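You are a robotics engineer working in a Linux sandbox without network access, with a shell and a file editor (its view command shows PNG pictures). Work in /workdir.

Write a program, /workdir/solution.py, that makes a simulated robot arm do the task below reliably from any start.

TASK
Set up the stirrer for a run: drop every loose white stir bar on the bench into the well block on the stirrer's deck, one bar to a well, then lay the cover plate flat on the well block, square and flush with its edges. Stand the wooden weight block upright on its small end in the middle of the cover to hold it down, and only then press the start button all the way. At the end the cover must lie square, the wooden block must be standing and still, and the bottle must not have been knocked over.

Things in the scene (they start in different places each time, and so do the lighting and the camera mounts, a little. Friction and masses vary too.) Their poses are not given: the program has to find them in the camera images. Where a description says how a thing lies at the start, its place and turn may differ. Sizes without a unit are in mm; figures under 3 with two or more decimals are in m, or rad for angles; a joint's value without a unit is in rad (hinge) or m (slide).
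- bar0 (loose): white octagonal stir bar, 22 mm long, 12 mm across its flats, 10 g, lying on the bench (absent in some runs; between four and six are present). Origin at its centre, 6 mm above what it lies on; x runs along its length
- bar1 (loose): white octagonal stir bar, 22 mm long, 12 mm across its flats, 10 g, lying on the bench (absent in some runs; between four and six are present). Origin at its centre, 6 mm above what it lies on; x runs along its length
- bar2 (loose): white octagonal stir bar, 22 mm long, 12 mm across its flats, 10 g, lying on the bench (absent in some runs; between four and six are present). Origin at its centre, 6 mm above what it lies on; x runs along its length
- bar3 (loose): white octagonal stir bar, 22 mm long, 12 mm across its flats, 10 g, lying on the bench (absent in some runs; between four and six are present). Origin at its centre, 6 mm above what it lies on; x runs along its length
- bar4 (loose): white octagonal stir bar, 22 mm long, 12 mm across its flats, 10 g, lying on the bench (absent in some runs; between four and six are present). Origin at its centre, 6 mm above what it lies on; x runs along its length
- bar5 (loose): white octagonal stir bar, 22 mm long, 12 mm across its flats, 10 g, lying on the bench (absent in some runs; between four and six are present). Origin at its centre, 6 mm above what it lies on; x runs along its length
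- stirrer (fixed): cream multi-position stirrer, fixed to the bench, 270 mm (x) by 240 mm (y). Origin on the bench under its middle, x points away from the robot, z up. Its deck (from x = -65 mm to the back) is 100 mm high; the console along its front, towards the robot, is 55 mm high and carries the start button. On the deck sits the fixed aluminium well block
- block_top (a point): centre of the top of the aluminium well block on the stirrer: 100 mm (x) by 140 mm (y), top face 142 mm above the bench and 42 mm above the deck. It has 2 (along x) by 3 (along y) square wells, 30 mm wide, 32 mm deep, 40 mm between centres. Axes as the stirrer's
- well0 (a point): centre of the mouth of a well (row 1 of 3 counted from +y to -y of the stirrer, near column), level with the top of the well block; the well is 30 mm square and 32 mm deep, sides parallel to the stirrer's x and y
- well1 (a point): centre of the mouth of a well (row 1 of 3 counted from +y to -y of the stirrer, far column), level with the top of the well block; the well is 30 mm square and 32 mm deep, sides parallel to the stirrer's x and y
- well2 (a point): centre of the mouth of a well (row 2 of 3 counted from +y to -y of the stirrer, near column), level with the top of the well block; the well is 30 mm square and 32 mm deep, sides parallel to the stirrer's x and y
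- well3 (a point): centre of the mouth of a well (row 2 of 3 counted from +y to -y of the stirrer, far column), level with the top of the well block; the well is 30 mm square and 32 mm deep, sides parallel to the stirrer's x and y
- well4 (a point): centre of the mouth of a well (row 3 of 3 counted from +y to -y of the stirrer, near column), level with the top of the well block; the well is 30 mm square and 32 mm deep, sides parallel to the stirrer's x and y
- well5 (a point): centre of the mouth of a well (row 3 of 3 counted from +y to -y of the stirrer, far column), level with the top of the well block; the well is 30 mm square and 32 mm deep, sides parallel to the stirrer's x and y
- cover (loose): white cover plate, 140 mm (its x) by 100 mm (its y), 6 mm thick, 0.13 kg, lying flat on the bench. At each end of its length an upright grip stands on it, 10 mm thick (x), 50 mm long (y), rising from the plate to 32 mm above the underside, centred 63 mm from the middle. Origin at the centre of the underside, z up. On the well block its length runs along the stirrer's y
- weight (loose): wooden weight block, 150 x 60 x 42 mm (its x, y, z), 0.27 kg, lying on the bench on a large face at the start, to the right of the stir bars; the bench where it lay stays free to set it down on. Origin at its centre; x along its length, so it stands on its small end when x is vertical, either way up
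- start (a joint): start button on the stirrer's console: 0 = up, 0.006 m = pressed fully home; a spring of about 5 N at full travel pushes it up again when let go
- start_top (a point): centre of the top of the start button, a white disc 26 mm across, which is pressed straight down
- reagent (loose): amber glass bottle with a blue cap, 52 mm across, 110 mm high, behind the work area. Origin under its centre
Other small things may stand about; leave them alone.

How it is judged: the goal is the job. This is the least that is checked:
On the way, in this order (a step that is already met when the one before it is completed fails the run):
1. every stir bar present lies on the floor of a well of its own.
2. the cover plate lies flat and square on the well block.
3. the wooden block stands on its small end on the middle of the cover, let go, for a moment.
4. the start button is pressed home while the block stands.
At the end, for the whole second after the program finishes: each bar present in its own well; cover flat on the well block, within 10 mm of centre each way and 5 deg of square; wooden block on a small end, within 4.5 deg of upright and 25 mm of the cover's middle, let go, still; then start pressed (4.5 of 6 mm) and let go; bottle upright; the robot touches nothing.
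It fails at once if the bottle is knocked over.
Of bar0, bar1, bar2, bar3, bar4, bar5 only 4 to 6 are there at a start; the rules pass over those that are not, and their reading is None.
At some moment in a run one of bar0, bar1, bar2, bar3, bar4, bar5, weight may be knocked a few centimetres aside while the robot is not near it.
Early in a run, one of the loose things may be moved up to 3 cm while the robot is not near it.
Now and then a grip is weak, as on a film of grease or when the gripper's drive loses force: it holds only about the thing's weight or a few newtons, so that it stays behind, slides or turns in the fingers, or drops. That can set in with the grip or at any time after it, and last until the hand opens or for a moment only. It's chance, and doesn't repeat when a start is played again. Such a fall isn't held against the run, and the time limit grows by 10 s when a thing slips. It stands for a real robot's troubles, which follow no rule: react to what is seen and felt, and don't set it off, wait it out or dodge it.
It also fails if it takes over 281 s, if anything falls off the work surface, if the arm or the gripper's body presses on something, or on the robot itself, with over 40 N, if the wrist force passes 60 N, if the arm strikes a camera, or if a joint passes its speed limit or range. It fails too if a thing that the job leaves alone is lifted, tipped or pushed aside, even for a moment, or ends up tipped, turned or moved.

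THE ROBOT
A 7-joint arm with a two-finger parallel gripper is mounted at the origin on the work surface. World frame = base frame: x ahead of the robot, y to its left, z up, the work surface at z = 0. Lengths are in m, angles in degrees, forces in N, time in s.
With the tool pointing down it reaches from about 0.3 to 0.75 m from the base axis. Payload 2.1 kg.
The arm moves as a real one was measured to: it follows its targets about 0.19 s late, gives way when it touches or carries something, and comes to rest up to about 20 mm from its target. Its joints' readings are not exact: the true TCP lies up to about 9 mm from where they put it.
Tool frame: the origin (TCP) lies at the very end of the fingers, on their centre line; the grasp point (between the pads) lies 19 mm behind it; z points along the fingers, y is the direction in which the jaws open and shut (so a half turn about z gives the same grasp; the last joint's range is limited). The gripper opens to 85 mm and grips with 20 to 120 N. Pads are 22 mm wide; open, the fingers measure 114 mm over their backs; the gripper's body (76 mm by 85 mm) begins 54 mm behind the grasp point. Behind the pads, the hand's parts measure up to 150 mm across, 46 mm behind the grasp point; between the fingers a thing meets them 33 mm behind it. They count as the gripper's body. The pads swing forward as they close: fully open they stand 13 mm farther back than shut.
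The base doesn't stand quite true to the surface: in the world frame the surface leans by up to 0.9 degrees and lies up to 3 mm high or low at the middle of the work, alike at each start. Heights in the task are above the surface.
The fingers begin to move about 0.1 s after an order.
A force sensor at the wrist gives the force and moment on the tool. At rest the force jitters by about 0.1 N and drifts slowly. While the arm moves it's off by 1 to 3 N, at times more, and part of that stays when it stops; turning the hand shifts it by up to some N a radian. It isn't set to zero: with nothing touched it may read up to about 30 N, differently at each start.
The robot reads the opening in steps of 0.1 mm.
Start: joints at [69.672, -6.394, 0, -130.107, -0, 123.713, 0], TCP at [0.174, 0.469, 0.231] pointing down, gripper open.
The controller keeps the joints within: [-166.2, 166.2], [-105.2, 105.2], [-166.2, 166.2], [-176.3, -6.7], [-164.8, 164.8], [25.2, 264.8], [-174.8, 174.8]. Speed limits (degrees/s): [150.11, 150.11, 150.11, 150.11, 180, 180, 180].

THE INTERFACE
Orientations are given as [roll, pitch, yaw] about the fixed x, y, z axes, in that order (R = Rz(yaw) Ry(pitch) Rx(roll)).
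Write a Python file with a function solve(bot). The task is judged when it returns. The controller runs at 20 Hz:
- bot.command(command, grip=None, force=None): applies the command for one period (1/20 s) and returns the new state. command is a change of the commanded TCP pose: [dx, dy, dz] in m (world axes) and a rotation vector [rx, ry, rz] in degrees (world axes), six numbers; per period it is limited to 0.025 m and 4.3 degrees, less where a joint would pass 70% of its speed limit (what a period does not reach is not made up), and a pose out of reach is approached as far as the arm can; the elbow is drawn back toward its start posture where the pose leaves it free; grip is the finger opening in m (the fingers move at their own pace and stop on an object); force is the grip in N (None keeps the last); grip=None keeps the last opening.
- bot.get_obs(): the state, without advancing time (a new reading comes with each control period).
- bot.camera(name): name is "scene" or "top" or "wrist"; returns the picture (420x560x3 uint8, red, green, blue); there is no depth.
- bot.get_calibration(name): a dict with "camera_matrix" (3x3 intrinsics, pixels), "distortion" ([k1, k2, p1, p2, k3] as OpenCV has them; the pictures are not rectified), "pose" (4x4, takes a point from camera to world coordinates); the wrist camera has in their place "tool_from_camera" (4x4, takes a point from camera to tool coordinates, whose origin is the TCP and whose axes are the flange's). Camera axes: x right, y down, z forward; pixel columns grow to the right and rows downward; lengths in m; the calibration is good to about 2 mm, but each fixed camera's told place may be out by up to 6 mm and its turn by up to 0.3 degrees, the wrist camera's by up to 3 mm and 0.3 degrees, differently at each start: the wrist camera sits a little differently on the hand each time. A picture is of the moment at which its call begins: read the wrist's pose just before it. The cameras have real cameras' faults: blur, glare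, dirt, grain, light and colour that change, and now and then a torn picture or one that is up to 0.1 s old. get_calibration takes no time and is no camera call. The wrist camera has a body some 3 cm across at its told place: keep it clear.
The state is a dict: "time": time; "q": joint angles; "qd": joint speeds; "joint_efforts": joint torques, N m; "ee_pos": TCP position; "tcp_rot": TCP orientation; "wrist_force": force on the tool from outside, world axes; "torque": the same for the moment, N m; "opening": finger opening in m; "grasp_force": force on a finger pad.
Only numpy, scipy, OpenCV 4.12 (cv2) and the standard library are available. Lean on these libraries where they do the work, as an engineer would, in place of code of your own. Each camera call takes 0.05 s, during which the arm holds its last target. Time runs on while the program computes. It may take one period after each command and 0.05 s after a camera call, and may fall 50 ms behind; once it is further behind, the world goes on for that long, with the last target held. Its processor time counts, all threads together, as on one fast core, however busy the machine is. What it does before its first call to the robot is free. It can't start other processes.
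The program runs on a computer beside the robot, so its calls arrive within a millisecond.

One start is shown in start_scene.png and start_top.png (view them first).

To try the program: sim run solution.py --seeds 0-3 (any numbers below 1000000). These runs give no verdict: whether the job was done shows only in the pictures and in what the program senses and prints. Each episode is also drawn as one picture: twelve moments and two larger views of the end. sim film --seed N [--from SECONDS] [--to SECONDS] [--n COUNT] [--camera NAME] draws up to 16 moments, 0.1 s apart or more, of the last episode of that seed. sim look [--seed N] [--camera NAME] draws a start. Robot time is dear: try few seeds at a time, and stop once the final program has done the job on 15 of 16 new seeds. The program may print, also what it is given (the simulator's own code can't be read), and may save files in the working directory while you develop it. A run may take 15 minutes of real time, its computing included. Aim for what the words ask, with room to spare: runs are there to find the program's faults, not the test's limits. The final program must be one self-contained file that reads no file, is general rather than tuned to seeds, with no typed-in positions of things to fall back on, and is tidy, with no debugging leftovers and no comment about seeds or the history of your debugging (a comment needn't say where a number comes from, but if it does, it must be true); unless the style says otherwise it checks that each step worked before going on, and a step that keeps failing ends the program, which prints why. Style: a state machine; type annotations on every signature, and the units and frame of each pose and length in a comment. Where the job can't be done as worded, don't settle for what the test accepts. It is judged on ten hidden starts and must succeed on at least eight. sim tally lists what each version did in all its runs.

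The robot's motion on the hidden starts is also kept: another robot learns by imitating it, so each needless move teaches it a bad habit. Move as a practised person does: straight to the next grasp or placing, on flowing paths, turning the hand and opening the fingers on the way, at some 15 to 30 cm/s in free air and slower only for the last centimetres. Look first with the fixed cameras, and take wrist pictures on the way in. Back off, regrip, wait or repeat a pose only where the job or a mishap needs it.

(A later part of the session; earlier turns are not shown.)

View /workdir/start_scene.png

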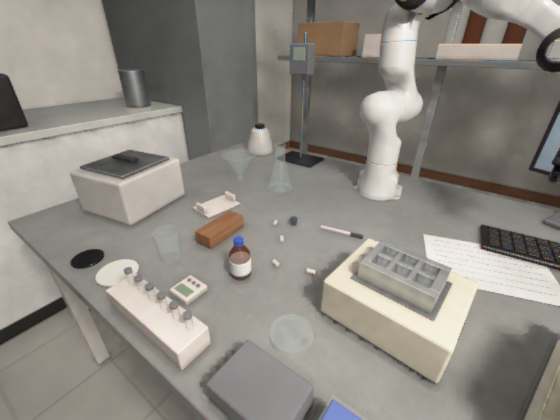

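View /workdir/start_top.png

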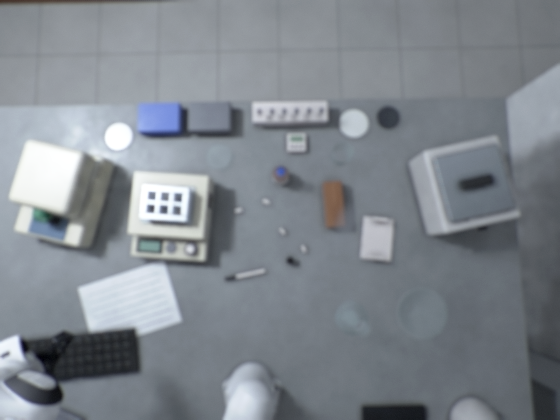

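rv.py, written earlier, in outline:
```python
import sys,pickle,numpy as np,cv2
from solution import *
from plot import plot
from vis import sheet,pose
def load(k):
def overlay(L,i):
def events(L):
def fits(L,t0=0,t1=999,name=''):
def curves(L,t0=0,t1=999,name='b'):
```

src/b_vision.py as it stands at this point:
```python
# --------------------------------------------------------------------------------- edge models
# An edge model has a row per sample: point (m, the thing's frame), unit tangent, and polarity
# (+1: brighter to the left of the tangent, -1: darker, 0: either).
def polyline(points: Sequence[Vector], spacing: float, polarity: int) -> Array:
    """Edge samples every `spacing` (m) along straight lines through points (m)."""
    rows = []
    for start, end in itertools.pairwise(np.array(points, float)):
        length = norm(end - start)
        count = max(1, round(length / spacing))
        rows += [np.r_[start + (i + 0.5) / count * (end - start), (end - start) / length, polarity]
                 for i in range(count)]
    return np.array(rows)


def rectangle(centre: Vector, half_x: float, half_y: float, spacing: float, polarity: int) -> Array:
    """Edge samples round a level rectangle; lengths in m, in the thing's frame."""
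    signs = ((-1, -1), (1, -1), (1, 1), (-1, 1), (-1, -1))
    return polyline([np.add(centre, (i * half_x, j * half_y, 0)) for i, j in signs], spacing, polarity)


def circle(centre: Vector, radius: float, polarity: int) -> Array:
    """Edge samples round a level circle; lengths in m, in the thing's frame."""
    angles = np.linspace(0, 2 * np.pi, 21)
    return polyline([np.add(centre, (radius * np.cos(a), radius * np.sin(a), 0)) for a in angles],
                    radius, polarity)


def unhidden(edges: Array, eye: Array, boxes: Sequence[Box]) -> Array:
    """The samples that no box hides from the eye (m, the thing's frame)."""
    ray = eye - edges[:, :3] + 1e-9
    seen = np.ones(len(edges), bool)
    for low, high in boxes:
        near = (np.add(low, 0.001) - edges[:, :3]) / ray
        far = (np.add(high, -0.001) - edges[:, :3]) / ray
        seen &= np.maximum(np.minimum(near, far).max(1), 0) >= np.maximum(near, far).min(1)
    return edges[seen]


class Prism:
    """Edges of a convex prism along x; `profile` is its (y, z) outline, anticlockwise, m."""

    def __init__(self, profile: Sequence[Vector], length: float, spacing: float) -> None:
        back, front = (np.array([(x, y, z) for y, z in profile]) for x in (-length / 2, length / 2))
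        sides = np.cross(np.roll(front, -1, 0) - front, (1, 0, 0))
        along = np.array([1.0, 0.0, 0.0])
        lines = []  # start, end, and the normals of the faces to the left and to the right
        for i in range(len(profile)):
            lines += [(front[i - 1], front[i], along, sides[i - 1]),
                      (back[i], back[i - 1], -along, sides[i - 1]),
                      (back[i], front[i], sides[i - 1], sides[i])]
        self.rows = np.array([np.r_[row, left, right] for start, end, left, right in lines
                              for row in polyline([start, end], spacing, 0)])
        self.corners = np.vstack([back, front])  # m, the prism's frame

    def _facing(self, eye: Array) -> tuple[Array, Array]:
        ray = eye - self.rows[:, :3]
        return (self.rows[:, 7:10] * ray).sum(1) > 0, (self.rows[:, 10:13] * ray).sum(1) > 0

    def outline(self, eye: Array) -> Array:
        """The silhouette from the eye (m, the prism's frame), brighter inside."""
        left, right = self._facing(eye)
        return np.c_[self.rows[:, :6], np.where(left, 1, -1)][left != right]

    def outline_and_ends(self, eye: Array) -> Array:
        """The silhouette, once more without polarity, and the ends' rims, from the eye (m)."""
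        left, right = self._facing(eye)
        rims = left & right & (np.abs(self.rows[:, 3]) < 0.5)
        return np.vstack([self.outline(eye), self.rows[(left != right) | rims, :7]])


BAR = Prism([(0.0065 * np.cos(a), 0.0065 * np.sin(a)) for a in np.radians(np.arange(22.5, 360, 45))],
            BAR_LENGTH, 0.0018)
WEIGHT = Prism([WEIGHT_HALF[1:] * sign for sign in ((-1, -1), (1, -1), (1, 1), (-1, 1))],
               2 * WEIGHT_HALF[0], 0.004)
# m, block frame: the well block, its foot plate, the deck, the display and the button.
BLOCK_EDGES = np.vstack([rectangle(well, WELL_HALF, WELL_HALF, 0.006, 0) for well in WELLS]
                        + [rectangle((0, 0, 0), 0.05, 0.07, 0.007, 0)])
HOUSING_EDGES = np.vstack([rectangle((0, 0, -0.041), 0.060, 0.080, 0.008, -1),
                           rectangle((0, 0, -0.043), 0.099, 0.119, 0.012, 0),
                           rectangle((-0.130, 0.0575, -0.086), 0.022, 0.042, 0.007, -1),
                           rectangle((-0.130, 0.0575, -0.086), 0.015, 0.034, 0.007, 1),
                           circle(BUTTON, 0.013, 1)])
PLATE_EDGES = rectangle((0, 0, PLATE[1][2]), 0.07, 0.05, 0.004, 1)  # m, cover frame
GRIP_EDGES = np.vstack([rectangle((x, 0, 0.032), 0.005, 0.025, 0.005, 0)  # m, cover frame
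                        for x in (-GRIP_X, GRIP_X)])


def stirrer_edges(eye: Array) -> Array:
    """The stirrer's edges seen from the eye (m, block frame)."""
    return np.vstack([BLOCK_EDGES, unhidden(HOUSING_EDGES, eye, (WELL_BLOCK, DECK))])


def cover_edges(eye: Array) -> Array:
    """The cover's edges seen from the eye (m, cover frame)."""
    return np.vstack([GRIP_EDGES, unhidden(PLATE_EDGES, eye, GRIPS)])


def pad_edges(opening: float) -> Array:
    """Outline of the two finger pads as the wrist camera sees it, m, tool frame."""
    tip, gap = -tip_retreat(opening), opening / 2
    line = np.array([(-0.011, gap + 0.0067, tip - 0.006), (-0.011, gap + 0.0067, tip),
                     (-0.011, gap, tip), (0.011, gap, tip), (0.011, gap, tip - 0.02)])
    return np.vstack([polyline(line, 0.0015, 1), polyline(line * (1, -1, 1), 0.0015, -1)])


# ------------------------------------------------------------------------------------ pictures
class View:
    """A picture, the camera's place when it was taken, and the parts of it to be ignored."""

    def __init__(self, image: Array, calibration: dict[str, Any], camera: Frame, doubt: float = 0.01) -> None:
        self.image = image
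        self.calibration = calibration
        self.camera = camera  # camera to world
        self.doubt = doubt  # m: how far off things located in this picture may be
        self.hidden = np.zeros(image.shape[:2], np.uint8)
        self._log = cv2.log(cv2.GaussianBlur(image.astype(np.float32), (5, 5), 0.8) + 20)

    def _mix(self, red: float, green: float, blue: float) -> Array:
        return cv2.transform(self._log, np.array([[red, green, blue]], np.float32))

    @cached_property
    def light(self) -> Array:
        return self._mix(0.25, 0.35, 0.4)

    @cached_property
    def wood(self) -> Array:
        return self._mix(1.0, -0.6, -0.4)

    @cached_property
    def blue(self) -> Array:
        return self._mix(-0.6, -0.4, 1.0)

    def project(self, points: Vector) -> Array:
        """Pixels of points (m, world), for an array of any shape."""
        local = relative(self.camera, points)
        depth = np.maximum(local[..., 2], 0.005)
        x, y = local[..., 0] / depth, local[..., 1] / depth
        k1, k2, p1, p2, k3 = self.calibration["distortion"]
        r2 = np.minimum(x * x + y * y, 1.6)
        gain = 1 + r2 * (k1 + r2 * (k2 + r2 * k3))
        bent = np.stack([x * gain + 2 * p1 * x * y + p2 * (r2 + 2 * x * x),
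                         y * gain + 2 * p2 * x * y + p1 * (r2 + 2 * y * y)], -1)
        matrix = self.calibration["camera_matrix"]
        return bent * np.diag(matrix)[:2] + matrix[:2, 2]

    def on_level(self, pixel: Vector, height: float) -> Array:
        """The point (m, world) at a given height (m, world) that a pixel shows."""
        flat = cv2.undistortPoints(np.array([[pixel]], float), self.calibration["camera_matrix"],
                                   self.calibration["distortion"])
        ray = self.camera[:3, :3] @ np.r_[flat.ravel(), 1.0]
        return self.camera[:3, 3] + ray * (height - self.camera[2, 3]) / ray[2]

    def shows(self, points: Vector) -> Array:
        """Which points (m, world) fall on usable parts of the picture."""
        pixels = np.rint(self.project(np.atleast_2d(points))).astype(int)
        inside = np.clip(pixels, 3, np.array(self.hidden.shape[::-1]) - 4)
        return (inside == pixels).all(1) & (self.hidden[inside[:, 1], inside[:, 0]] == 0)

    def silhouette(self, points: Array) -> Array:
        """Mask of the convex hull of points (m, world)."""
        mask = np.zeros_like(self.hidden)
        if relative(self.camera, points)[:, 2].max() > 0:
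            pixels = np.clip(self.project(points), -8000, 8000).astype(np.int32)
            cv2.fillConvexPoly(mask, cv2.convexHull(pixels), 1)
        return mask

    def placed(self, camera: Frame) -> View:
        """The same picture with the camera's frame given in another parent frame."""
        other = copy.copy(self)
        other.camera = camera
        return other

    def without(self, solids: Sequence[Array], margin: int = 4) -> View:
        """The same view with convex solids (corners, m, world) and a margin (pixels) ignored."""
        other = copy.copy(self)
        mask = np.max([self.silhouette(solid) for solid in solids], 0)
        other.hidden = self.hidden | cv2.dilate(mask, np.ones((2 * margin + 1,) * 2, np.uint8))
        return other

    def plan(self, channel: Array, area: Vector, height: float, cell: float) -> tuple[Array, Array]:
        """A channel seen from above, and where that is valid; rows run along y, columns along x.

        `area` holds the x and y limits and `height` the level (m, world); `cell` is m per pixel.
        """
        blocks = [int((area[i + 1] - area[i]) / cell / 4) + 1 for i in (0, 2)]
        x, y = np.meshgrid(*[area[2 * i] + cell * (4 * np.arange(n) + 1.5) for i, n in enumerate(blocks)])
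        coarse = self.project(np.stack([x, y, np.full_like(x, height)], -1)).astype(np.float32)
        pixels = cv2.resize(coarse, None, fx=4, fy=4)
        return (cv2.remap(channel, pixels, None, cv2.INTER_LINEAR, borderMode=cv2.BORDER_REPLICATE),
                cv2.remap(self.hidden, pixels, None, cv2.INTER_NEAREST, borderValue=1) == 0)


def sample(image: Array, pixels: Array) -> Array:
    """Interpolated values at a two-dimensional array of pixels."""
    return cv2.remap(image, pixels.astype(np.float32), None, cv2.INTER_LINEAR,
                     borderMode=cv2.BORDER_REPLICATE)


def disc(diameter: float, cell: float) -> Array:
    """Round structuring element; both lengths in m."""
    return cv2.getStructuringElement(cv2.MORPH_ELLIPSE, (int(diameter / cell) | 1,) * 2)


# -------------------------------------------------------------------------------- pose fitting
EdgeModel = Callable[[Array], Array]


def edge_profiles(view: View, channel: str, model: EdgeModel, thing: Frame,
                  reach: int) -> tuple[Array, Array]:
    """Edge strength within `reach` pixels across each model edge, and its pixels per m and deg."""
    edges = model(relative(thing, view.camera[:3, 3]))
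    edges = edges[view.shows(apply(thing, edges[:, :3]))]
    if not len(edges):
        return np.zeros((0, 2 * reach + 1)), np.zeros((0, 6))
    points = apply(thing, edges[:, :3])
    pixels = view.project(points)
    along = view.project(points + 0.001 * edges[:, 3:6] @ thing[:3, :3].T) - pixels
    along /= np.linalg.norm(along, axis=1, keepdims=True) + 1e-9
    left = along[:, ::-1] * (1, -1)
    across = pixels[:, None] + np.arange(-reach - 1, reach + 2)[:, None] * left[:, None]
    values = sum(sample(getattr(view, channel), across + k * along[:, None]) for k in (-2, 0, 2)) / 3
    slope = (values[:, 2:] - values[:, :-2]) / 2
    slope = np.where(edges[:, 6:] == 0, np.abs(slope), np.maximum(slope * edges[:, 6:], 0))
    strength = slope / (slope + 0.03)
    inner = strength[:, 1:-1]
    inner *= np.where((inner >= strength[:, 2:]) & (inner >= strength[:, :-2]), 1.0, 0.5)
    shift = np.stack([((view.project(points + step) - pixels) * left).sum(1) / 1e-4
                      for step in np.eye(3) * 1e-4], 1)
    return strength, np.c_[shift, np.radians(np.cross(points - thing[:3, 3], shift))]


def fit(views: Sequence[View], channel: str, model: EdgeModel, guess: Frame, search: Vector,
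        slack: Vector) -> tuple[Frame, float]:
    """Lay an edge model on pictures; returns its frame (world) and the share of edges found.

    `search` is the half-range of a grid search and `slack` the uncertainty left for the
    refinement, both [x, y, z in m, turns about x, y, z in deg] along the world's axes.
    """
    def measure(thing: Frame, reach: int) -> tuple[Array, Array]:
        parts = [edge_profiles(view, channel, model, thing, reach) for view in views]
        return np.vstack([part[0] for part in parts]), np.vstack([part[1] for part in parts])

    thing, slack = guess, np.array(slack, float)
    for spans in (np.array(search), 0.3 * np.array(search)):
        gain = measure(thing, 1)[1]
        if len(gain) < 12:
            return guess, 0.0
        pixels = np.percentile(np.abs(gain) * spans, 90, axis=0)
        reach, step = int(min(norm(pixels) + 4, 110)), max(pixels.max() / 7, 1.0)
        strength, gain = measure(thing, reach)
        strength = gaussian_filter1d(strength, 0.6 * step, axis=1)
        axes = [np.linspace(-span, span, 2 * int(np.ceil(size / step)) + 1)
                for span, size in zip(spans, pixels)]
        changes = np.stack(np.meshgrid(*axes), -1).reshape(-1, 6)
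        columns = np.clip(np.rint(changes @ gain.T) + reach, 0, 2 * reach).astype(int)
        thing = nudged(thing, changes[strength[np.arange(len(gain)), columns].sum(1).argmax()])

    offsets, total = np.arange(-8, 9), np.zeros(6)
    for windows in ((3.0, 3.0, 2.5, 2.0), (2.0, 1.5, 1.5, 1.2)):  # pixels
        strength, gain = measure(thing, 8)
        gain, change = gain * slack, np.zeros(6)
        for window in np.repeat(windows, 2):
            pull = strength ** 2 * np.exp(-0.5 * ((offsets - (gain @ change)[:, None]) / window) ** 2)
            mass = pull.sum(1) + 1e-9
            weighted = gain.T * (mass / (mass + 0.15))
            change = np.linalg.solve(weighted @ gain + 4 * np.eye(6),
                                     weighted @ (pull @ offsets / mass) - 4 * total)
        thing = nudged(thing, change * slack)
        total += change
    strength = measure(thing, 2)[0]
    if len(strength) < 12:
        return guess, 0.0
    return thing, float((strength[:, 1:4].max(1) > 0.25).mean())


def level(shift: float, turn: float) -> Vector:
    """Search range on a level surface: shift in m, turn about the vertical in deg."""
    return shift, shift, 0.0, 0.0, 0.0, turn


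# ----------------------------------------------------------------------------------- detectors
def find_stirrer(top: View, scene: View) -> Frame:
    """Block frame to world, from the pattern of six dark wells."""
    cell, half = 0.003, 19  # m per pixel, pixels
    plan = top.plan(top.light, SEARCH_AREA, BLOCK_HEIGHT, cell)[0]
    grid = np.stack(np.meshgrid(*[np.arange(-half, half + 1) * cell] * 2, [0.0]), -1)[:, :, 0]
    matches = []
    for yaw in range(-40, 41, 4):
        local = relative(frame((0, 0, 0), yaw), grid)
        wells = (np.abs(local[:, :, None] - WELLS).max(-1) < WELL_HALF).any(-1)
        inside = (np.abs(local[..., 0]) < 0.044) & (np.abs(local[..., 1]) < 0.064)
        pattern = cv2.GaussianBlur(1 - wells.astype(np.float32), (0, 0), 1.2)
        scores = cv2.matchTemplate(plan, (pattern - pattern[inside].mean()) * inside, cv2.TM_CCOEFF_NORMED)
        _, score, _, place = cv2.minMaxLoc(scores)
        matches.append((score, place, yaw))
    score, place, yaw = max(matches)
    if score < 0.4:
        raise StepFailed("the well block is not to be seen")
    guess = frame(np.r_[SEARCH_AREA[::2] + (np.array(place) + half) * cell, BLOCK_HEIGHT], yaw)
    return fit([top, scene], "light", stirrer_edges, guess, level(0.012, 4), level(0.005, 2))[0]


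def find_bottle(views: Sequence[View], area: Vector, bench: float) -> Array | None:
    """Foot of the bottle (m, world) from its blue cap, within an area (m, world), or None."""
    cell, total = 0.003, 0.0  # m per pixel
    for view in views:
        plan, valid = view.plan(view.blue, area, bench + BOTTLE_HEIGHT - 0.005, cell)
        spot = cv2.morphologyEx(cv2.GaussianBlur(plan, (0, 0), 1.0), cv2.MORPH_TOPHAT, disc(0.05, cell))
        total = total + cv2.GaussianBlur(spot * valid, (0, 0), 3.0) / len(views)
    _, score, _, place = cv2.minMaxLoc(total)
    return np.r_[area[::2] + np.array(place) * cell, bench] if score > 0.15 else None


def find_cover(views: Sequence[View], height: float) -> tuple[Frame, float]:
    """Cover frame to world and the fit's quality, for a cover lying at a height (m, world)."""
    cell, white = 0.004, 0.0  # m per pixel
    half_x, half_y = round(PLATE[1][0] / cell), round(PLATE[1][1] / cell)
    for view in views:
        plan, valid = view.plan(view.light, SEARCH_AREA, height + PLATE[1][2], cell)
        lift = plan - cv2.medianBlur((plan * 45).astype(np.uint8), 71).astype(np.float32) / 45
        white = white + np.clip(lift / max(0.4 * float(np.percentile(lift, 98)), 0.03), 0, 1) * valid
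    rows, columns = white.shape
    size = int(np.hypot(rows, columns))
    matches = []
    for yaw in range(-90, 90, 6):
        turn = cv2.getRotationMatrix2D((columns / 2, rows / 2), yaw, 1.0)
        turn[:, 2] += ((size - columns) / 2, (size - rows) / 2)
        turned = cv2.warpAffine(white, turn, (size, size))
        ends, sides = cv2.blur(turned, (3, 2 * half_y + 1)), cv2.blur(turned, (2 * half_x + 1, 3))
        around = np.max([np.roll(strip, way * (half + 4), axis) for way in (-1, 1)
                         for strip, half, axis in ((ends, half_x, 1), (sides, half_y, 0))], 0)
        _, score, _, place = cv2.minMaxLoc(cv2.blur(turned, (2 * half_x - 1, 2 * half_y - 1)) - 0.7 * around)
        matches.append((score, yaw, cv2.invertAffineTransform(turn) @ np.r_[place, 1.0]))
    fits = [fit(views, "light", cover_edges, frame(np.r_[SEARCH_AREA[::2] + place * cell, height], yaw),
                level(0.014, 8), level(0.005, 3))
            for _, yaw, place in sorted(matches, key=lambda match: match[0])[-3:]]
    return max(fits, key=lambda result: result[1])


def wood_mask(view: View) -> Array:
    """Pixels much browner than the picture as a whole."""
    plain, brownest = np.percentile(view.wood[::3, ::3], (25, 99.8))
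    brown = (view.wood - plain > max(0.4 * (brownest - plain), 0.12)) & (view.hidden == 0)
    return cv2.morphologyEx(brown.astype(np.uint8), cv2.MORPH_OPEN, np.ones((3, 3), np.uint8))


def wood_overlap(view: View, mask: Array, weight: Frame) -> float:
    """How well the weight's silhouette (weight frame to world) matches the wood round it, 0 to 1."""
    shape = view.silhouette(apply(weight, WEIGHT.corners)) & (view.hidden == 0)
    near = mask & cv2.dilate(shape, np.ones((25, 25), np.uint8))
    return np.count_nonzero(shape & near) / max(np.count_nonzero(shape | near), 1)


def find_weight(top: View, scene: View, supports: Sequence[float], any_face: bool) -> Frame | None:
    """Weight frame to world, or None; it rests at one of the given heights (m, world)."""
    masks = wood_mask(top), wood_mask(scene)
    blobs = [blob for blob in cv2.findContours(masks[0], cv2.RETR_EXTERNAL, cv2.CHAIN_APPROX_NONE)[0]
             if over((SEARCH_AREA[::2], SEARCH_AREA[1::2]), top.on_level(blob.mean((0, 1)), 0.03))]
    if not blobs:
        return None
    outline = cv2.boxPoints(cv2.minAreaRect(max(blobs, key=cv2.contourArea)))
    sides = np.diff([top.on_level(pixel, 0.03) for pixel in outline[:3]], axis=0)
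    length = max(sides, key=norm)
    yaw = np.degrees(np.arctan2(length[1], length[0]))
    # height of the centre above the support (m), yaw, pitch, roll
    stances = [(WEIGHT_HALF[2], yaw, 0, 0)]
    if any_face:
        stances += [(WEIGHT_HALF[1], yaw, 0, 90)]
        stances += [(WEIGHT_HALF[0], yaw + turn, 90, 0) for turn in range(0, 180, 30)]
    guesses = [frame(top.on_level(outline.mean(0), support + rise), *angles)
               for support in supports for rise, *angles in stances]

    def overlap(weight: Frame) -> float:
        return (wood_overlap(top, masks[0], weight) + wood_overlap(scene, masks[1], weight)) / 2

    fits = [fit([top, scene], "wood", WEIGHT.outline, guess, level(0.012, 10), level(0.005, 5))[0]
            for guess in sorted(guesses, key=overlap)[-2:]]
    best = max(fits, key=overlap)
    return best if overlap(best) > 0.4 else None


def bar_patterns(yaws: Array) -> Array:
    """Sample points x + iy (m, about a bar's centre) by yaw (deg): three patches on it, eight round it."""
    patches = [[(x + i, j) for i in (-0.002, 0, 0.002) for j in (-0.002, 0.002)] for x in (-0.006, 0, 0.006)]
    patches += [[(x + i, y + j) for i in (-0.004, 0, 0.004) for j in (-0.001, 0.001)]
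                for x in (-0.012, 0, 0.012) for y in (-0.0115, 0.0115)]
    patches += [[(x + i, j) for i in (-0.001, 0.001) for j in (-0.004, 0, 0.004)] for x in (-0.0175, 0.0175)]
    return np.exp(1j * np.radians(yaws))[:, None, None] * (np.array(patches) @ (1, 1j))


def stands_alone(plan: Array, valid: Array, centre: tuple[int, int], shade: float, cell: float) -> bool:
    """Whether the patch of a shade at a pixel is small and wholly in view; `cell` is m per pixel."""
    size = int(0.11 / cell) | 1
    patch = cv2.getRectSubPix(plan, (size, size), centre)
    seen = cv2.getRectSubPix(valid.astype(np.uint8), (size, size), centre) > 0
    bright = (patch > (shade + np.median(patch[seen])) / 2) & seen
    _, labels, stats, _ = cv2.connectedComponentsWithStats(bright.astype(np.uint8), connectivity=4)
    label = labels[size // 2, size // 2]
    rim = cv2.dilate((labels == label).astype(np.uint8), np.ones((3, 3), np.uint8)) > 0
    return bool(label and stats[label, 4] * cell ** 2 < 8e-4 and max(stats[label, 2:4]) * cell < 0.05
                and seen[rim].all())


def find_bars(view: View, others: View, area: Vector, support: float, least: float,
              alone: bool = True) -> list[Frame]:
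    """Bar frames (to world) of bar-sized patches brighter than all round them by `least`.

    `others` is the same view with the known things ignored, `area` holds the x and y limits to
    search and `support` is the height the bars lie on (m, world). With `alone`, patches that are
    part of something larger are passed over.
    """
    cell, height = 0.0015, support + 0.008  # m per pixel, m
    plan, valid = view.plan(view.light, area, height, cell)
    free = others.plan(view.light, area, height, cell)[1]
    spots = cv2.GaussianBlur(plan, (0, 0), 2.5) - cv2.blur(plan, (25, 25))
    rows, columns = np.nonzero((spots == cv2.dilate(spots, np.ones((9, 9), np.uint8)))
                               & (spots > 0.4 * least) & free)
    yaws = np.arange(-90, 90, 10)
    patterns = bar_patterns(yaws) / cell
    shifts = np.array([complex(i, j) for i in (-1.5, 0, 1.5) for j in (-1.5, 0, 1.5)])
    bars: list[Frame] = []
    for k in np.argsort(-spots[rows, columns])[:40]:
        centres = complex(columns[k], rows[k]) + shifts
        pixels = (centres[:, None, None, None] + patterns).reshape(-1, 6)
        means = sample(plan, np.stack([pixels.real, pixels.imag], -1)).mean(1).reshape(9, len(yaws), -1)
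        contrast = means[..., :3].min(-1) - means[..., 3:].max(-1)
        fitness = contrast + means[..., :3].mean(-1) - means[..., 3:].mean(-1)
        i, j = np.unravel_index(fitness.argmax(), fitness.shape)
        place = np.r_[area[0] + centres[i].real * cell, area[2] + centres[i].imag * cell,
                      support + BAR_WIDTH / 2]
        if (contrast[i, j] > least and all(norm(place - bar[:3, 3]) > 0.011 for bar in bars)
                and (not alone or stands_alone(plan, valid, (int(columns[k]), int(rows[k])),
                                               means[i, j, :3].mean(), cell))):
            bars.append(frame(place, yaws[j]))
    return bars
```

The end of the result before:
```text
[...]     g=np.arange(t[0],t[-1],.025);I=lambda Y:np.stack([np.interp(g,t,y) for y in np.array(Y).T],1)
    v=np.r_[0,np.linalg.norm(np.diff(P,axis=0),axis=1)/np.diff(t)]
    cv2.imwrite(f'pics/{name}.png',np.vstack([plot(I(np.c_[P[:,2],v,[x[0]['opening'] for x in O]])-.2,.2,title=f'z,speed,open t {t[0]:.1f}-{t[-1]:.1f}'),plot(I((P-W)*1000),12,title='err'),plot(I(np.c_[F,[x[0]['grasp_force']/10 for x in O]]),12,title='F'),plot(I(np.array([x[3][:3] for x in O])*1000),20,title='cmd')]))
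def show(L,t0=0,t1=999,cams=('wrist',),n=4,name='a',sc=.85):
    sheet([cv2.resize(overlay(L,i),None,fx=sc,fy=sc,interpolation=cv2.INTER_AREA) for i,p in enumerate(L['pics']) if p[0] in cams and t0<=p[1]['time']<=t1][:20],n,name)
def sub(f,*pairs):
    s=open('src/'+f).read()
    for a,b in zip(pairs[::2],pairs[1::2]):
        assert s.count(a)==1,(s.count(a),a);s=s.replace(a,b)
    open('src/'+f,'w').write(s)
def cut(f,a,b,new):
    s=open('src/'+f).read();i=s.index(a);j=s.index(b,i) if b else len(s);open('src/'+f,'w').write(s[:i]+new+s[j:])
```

```bash
cd /workdir && sed -n 100,165p src/b_vision.py; cat > q.py <<'E'
from rv import *
L=load(41726);events(L);fits(L,55,100,'near_end');fits(L,55,100,'outline_and_ends')
idx=[j for j,nm,*_ in L['fits'] if nm=='near_end'];
sheet([overlay(L,i) for i in idx[:3]]+[overlay(LL,j) for LL in (load(39959),load(41098)) for j,nm,*_ in LL['fits'] if nm=='near_end'],3,'a')
E
python3 q.py | tail -70
```

View /workdir/pics/a.png

```text
    tip, gap = -tip_retreat(opening), opening / 2
    line = np.array([(-0.011, gap + 0.0067, tip - 0.006), (-0.011, gap + 0.0067, tip),
                     (-0.011, gap, tip), (0.011, gap, tip), (0.011, gap, tip - 0.02)])
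    return np.vstack([polyline(line, 0.0015, 1), polyline(line * (1, -1, 1), 0.0015, -1)])


# ------------------------------------------------------------------------------------ pictures
class View:
    """A picture, the camera's place when it was taken, and the parts of it to be ignored."""

    def __init__(self, image: Array, calibration: dict[str, Any], camera: Frame, doubt: float = 0.01) -> None:
        self.image = image
        self.calibration = calibration
        self.camera = camera  # camera to world
        self.doubt = doubt  # m: how far off things located in this picture may be
        self.hidden = np.zeros(image.shape[:2], np.uint8)
        self._log = cv2.log(cv2.GaussianBlur(image.astype(np.float32), (5, 5), 0.8) + 20)

    def _mix(self, red: float, green: float, blue: float) -> Array:
        return cv2.transform(self._log, np.array([[red, green, blue]], np.float32))

    @cached_property
    def light(self) -> Array:
        return self._mix(0.25, 0.35, 0.4)

    @cached_property
    def wood(self) -> Array:
        return self._mix(1.0, -0.6, -0.4)

    @cached_property
    def blue(self) -> Array:
        return self._mix(-0.6, -0.4, 1.0)

    def project(self, points: Vector) -> Array:
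        """Pixels of points (m, world), for an array of any shape."""
        local = relative(self.camera, points)
        depth = np.maximum(local[..., 2], 0.005)
        x, y = local[..., 0] / depth, local[..., 1] / depth
        k1, k2, p1, p2, k3 = self.calibration["distortion"]
        r2 = np.minimum(x * x + y * y, 1.6)
        gain = 1 + r2 * (k1 + r2 * (k2 + r2 * k3))
        bent = np.stack([x * gain + 2 * p1 * x * y + p2 * (r2 + 2 * x * x),
                         y * gain + 2 * p2 * x * y + p1 * (r2 + 2 * y * y)], -1)
        matrix = self.calibration["camera_matrix"]
        return bent * np.diag(matrix)[:2] + matrix[:2, 2]

    def on_level(self, pixel: Vector, height: float) -> Array:
        """The point (m, world) at a given height (m, world) that a pixel shows."""
        flat = cv2.undistortPoints(np.array([[pixel]], float), self.calibration["camera_matrix"],
                                   self.calibration["distortion"])
        ray = self.camera[:3, :3] @ np.r_[flat.ravel(), 1.0]
        return self.camera[:3, 3] + ray * (height - self.camera[2, 3]) / ray[2]

    def shows(self, points: Vector) -> Array:
        """Which points (m, world) fall on usable parts of the picture."""
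        pixels = np.rint(self.project(np.atleast_2d(points))).astype(int)
        inside = np.clip(pixels, 3, np.array(self.hidden.shape[::-1]) - 4)
        return (inside == pixels).all(1) & (self.hidden[inside[:, 1], inside[:, 0]] == 0)

    def silhouette(self, points: Array) -> Array:
        """Mask of the convex hull of points (m, world)."""
        mask = np.zeros_like(self.hidden)
        if relative(self.camera, points)[:, 2].max() > 0:
            pixels = np.clip(self.project(points), -8000, 8000).astype(np.int32)
            cv2.fillConvexPoly(mask, cv2.convexHull(pixels), 1)
        return mask
12.70 drop_bar
15.45 pick_bar
15.45 plan (0, 0, 0, 0.0) clr 28 at [ 0.523 -0.042  0.005]
16.64 plan (0, 0, 0, 0.0) clr 25 at [ 0.526 -0.042  0.005]
18.94 feel True at [ 0.5274 -0.0323 -0.001 ] dz 1.1
19.29 drop_bar
21.99 pick_bar
21.99 plan (0, -12, 0, 0.0) clr 16 at [ 0.675 -0.11   0.006]
23.38 plan (0, 0, 0, 0.0) clr 30 at [ 0.673 -0.119  0.006]
25.68 feel True at [ 0.6682 -0.1124  0.0008] dz 1.8
26.02 drop_bar
29.52 pick_bar
29.52 plan (0, 0, 0, 0.0) clr 57 at [ 0.703 -0.162  0.007]
31.81 plan (0, 0, 0, 0.0) clr 54 at [ 0.692 -0.172  0.007]
33.86 feel True at [ 0.6917 -0.168   0.0018] dz 1.1
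34.21 drop_bar
37.46 pick_bar
37.46 plan (0, 0, 0, 0.0) clr 14 at [ 0.523 -0.157  0.008]
38.98 plan (0, 0, 0, 0.0) clr 15 at [ 0.524 -0.157  0.008]
41.17 feel True at [ 0.5223 -0.1507 -0.0006] dz -2.2
41.52 drop_bar
44.73 pick_bar
44.73 pick_cover
49.19 lay_cover
53.49 feel True at [0.5901 0.1587 0.1486] dz 1.9
53.79 pick_weight
57.99 stand_weight
60.89 find_weight
67.94 feel True at [ 5.234e-01 -2.414e-01 -2.000e-04] dz -0.8
69.04 pick_weight
70.89 stand_weight
73.79 find_weight
80.94 feel True at [ 5.257e-01 -2.432e-01 -2.000e-04] dz -0.5
82.04 pick_weight
83.89 stand_weight
86.79 find_weight
93.94 feel True at [ 0.5279 -0.2451 -0.    ] dz -0.3
95.04 pick_weight
96.89 stand_weight
99.79 find_weight
106.94 feel True at [ 5.300e-01 -2.472e-01  1.000e-04] dz -0.3
108.04 pick_weight
109.89 stand_weight
112.79 find_weight
119.99 feel True at [ 5.322e-01 -2.493e-01  3.000e-04] dz -0.2
121.09 pick_weight
122.94 stand_weight
75 60.84 check_weight_hold near_end [ 20.8   0.4 -12.1 180.   20.  180. ] d [21.6  0.4  2.7  0.   0.   0. ] 0.32
81 73.74 check_weight_hold near_end [ 21.2   0.3 -11.9 180.   20.  180. ] d [22.   0.3  1.3  0.   0.   0. ] 0.36
87 86.74 check_weight_hold near_end [ 21.4   0.3 -11.8 180.   20.  180. ] d [22.4  0.3  1.6  0.   0.   0. ] 0.36
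93 99.74 check_weight_hold near_end [ 20.9   0.2 -12.2 180.   20.  180. ] d [22.   0.2  1.1  0.   0.   0. ] 0.38
71 55.69 track outline_and_ends [ 515.6 -249.    18.5 -158.1    0.5    0.1] d [-1.   3.5 -0.7  0.  -0.5  1. ] 0.99
72 56.24 track outline_and_ends [ 514.4 -245.8   15.4 -158.8    0.4    0.3] d [-1.3  3.3 -3.1 -0.2  0.  -0.7] 0.98
73 56.99 track outline_and_ends [ 515.1 -243.9   17.5 -158.9    0.1    0.5] d [ 0.7  1.9  2.2 -0.3  0.2 -0.1] 0.96
74 57.64 track outline_and_ends [ 515.2 -243.7   18.1 -158.7    0.1    0.7] d [ 0.   0.2  0.6 -0.2 -0.   0.1] 0.95
76 68.99 find_weight outline_and_ends [ 515.7 -245.2   18.1 -159.     0.1    0.7] d [ 0.6 -1.6  0.   0.  -0.  -0.3] 0.95
77 69.39 track outline_and_ends [ 516.4 -245.3   17.1 -159.    -0.1    0.9] d [ 0.7 -0.1 -1.1 -0.3  0.1 -0. ] 0.99
78 69.44 track outline_and_ends [ 516.4 -245.3   17.  -159.    -0.1    1. ] d [ 0.  -0.  -0.1 -0.1 -0.   0. ] 0.97
79 69.94 track outline_and_ends [ 516.6 -245.    17.3 -159.     0.     1.2] d [ 0.1  0.3  0.3 -0.1 -0.1  0. ] 0.99
80 70.54 track outline_and_ends [ 516.7 -244.5   17.7 -158.9    0.1    1.3] d [ 0.1  0.5  0.4 -0.1 -0.1  0.1] 0.95
82 81.99 find_weight outline_and_ends [ 517.9 -247.    17.7 -159.     0.1    1.3] d [ 1.2 -2.5  0.  -0.   0.  -0.1] 0.97
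83 82.39 track outline_and_ends [ 518.4 -247.    17.1 -159.    -0.     1.4] d [ 0.6  0.1 -0.6 -0.1  0.   0. ] 0.98
84 82.44 track outline_and_ends [ 518.5 -247.    17.1 -159.    -0.     1.5] d [ 0.   0.  -0.  -0.1 -0.  -0. ] 0.98
85 82.94 track outline_and_ends [ 518.6 -246.7   17.3 -159.     0.1    1.5] d [ 0.1  0.2  0.2 -0.  -0.1  0. ] 0.99
86 83.54 track outline_and_ends [ 518.6 -246.2   17.8 -158.8    0.2    1.6] d [ 0.   0.5  0.5 -0.  -0.1  0.2] 0.95
88 94.99 find_weight outline_and_ends [ 520.  -249.2   17.8 -159.1    0.2    1.6] d [ 1.4 -2.9  0.  -0.   0.  -0.3] 0.97
89 95.39 track outline_and_ends [ 520.6 -249.1   17.1 -159.1    0.1    1.7] d [ 0.6  0.1 -0.7 -0.1  0.1  0. ] 0.98
90 95.44 track outline_and_ends [ 520.6 -249.    17.1 -159.1    0.     1.7] d [ 0.   0.  -0.  -0.1  0.  -0. ] 0.99
91 95.94 track outline_and_ends [ 520.7 -248.8   17.3 -159.1    0.1    1.7] d [ 0.1  0.2  0.2 -0.  -0.1 -0. ] 1.00
92 96.54 track outline_and_ends [ 520.7 -248.3   17.8 -158.9    0.1    1.8] d [ 0.   0.5  0.5 -0.  -0.   0.2] 0.95
```

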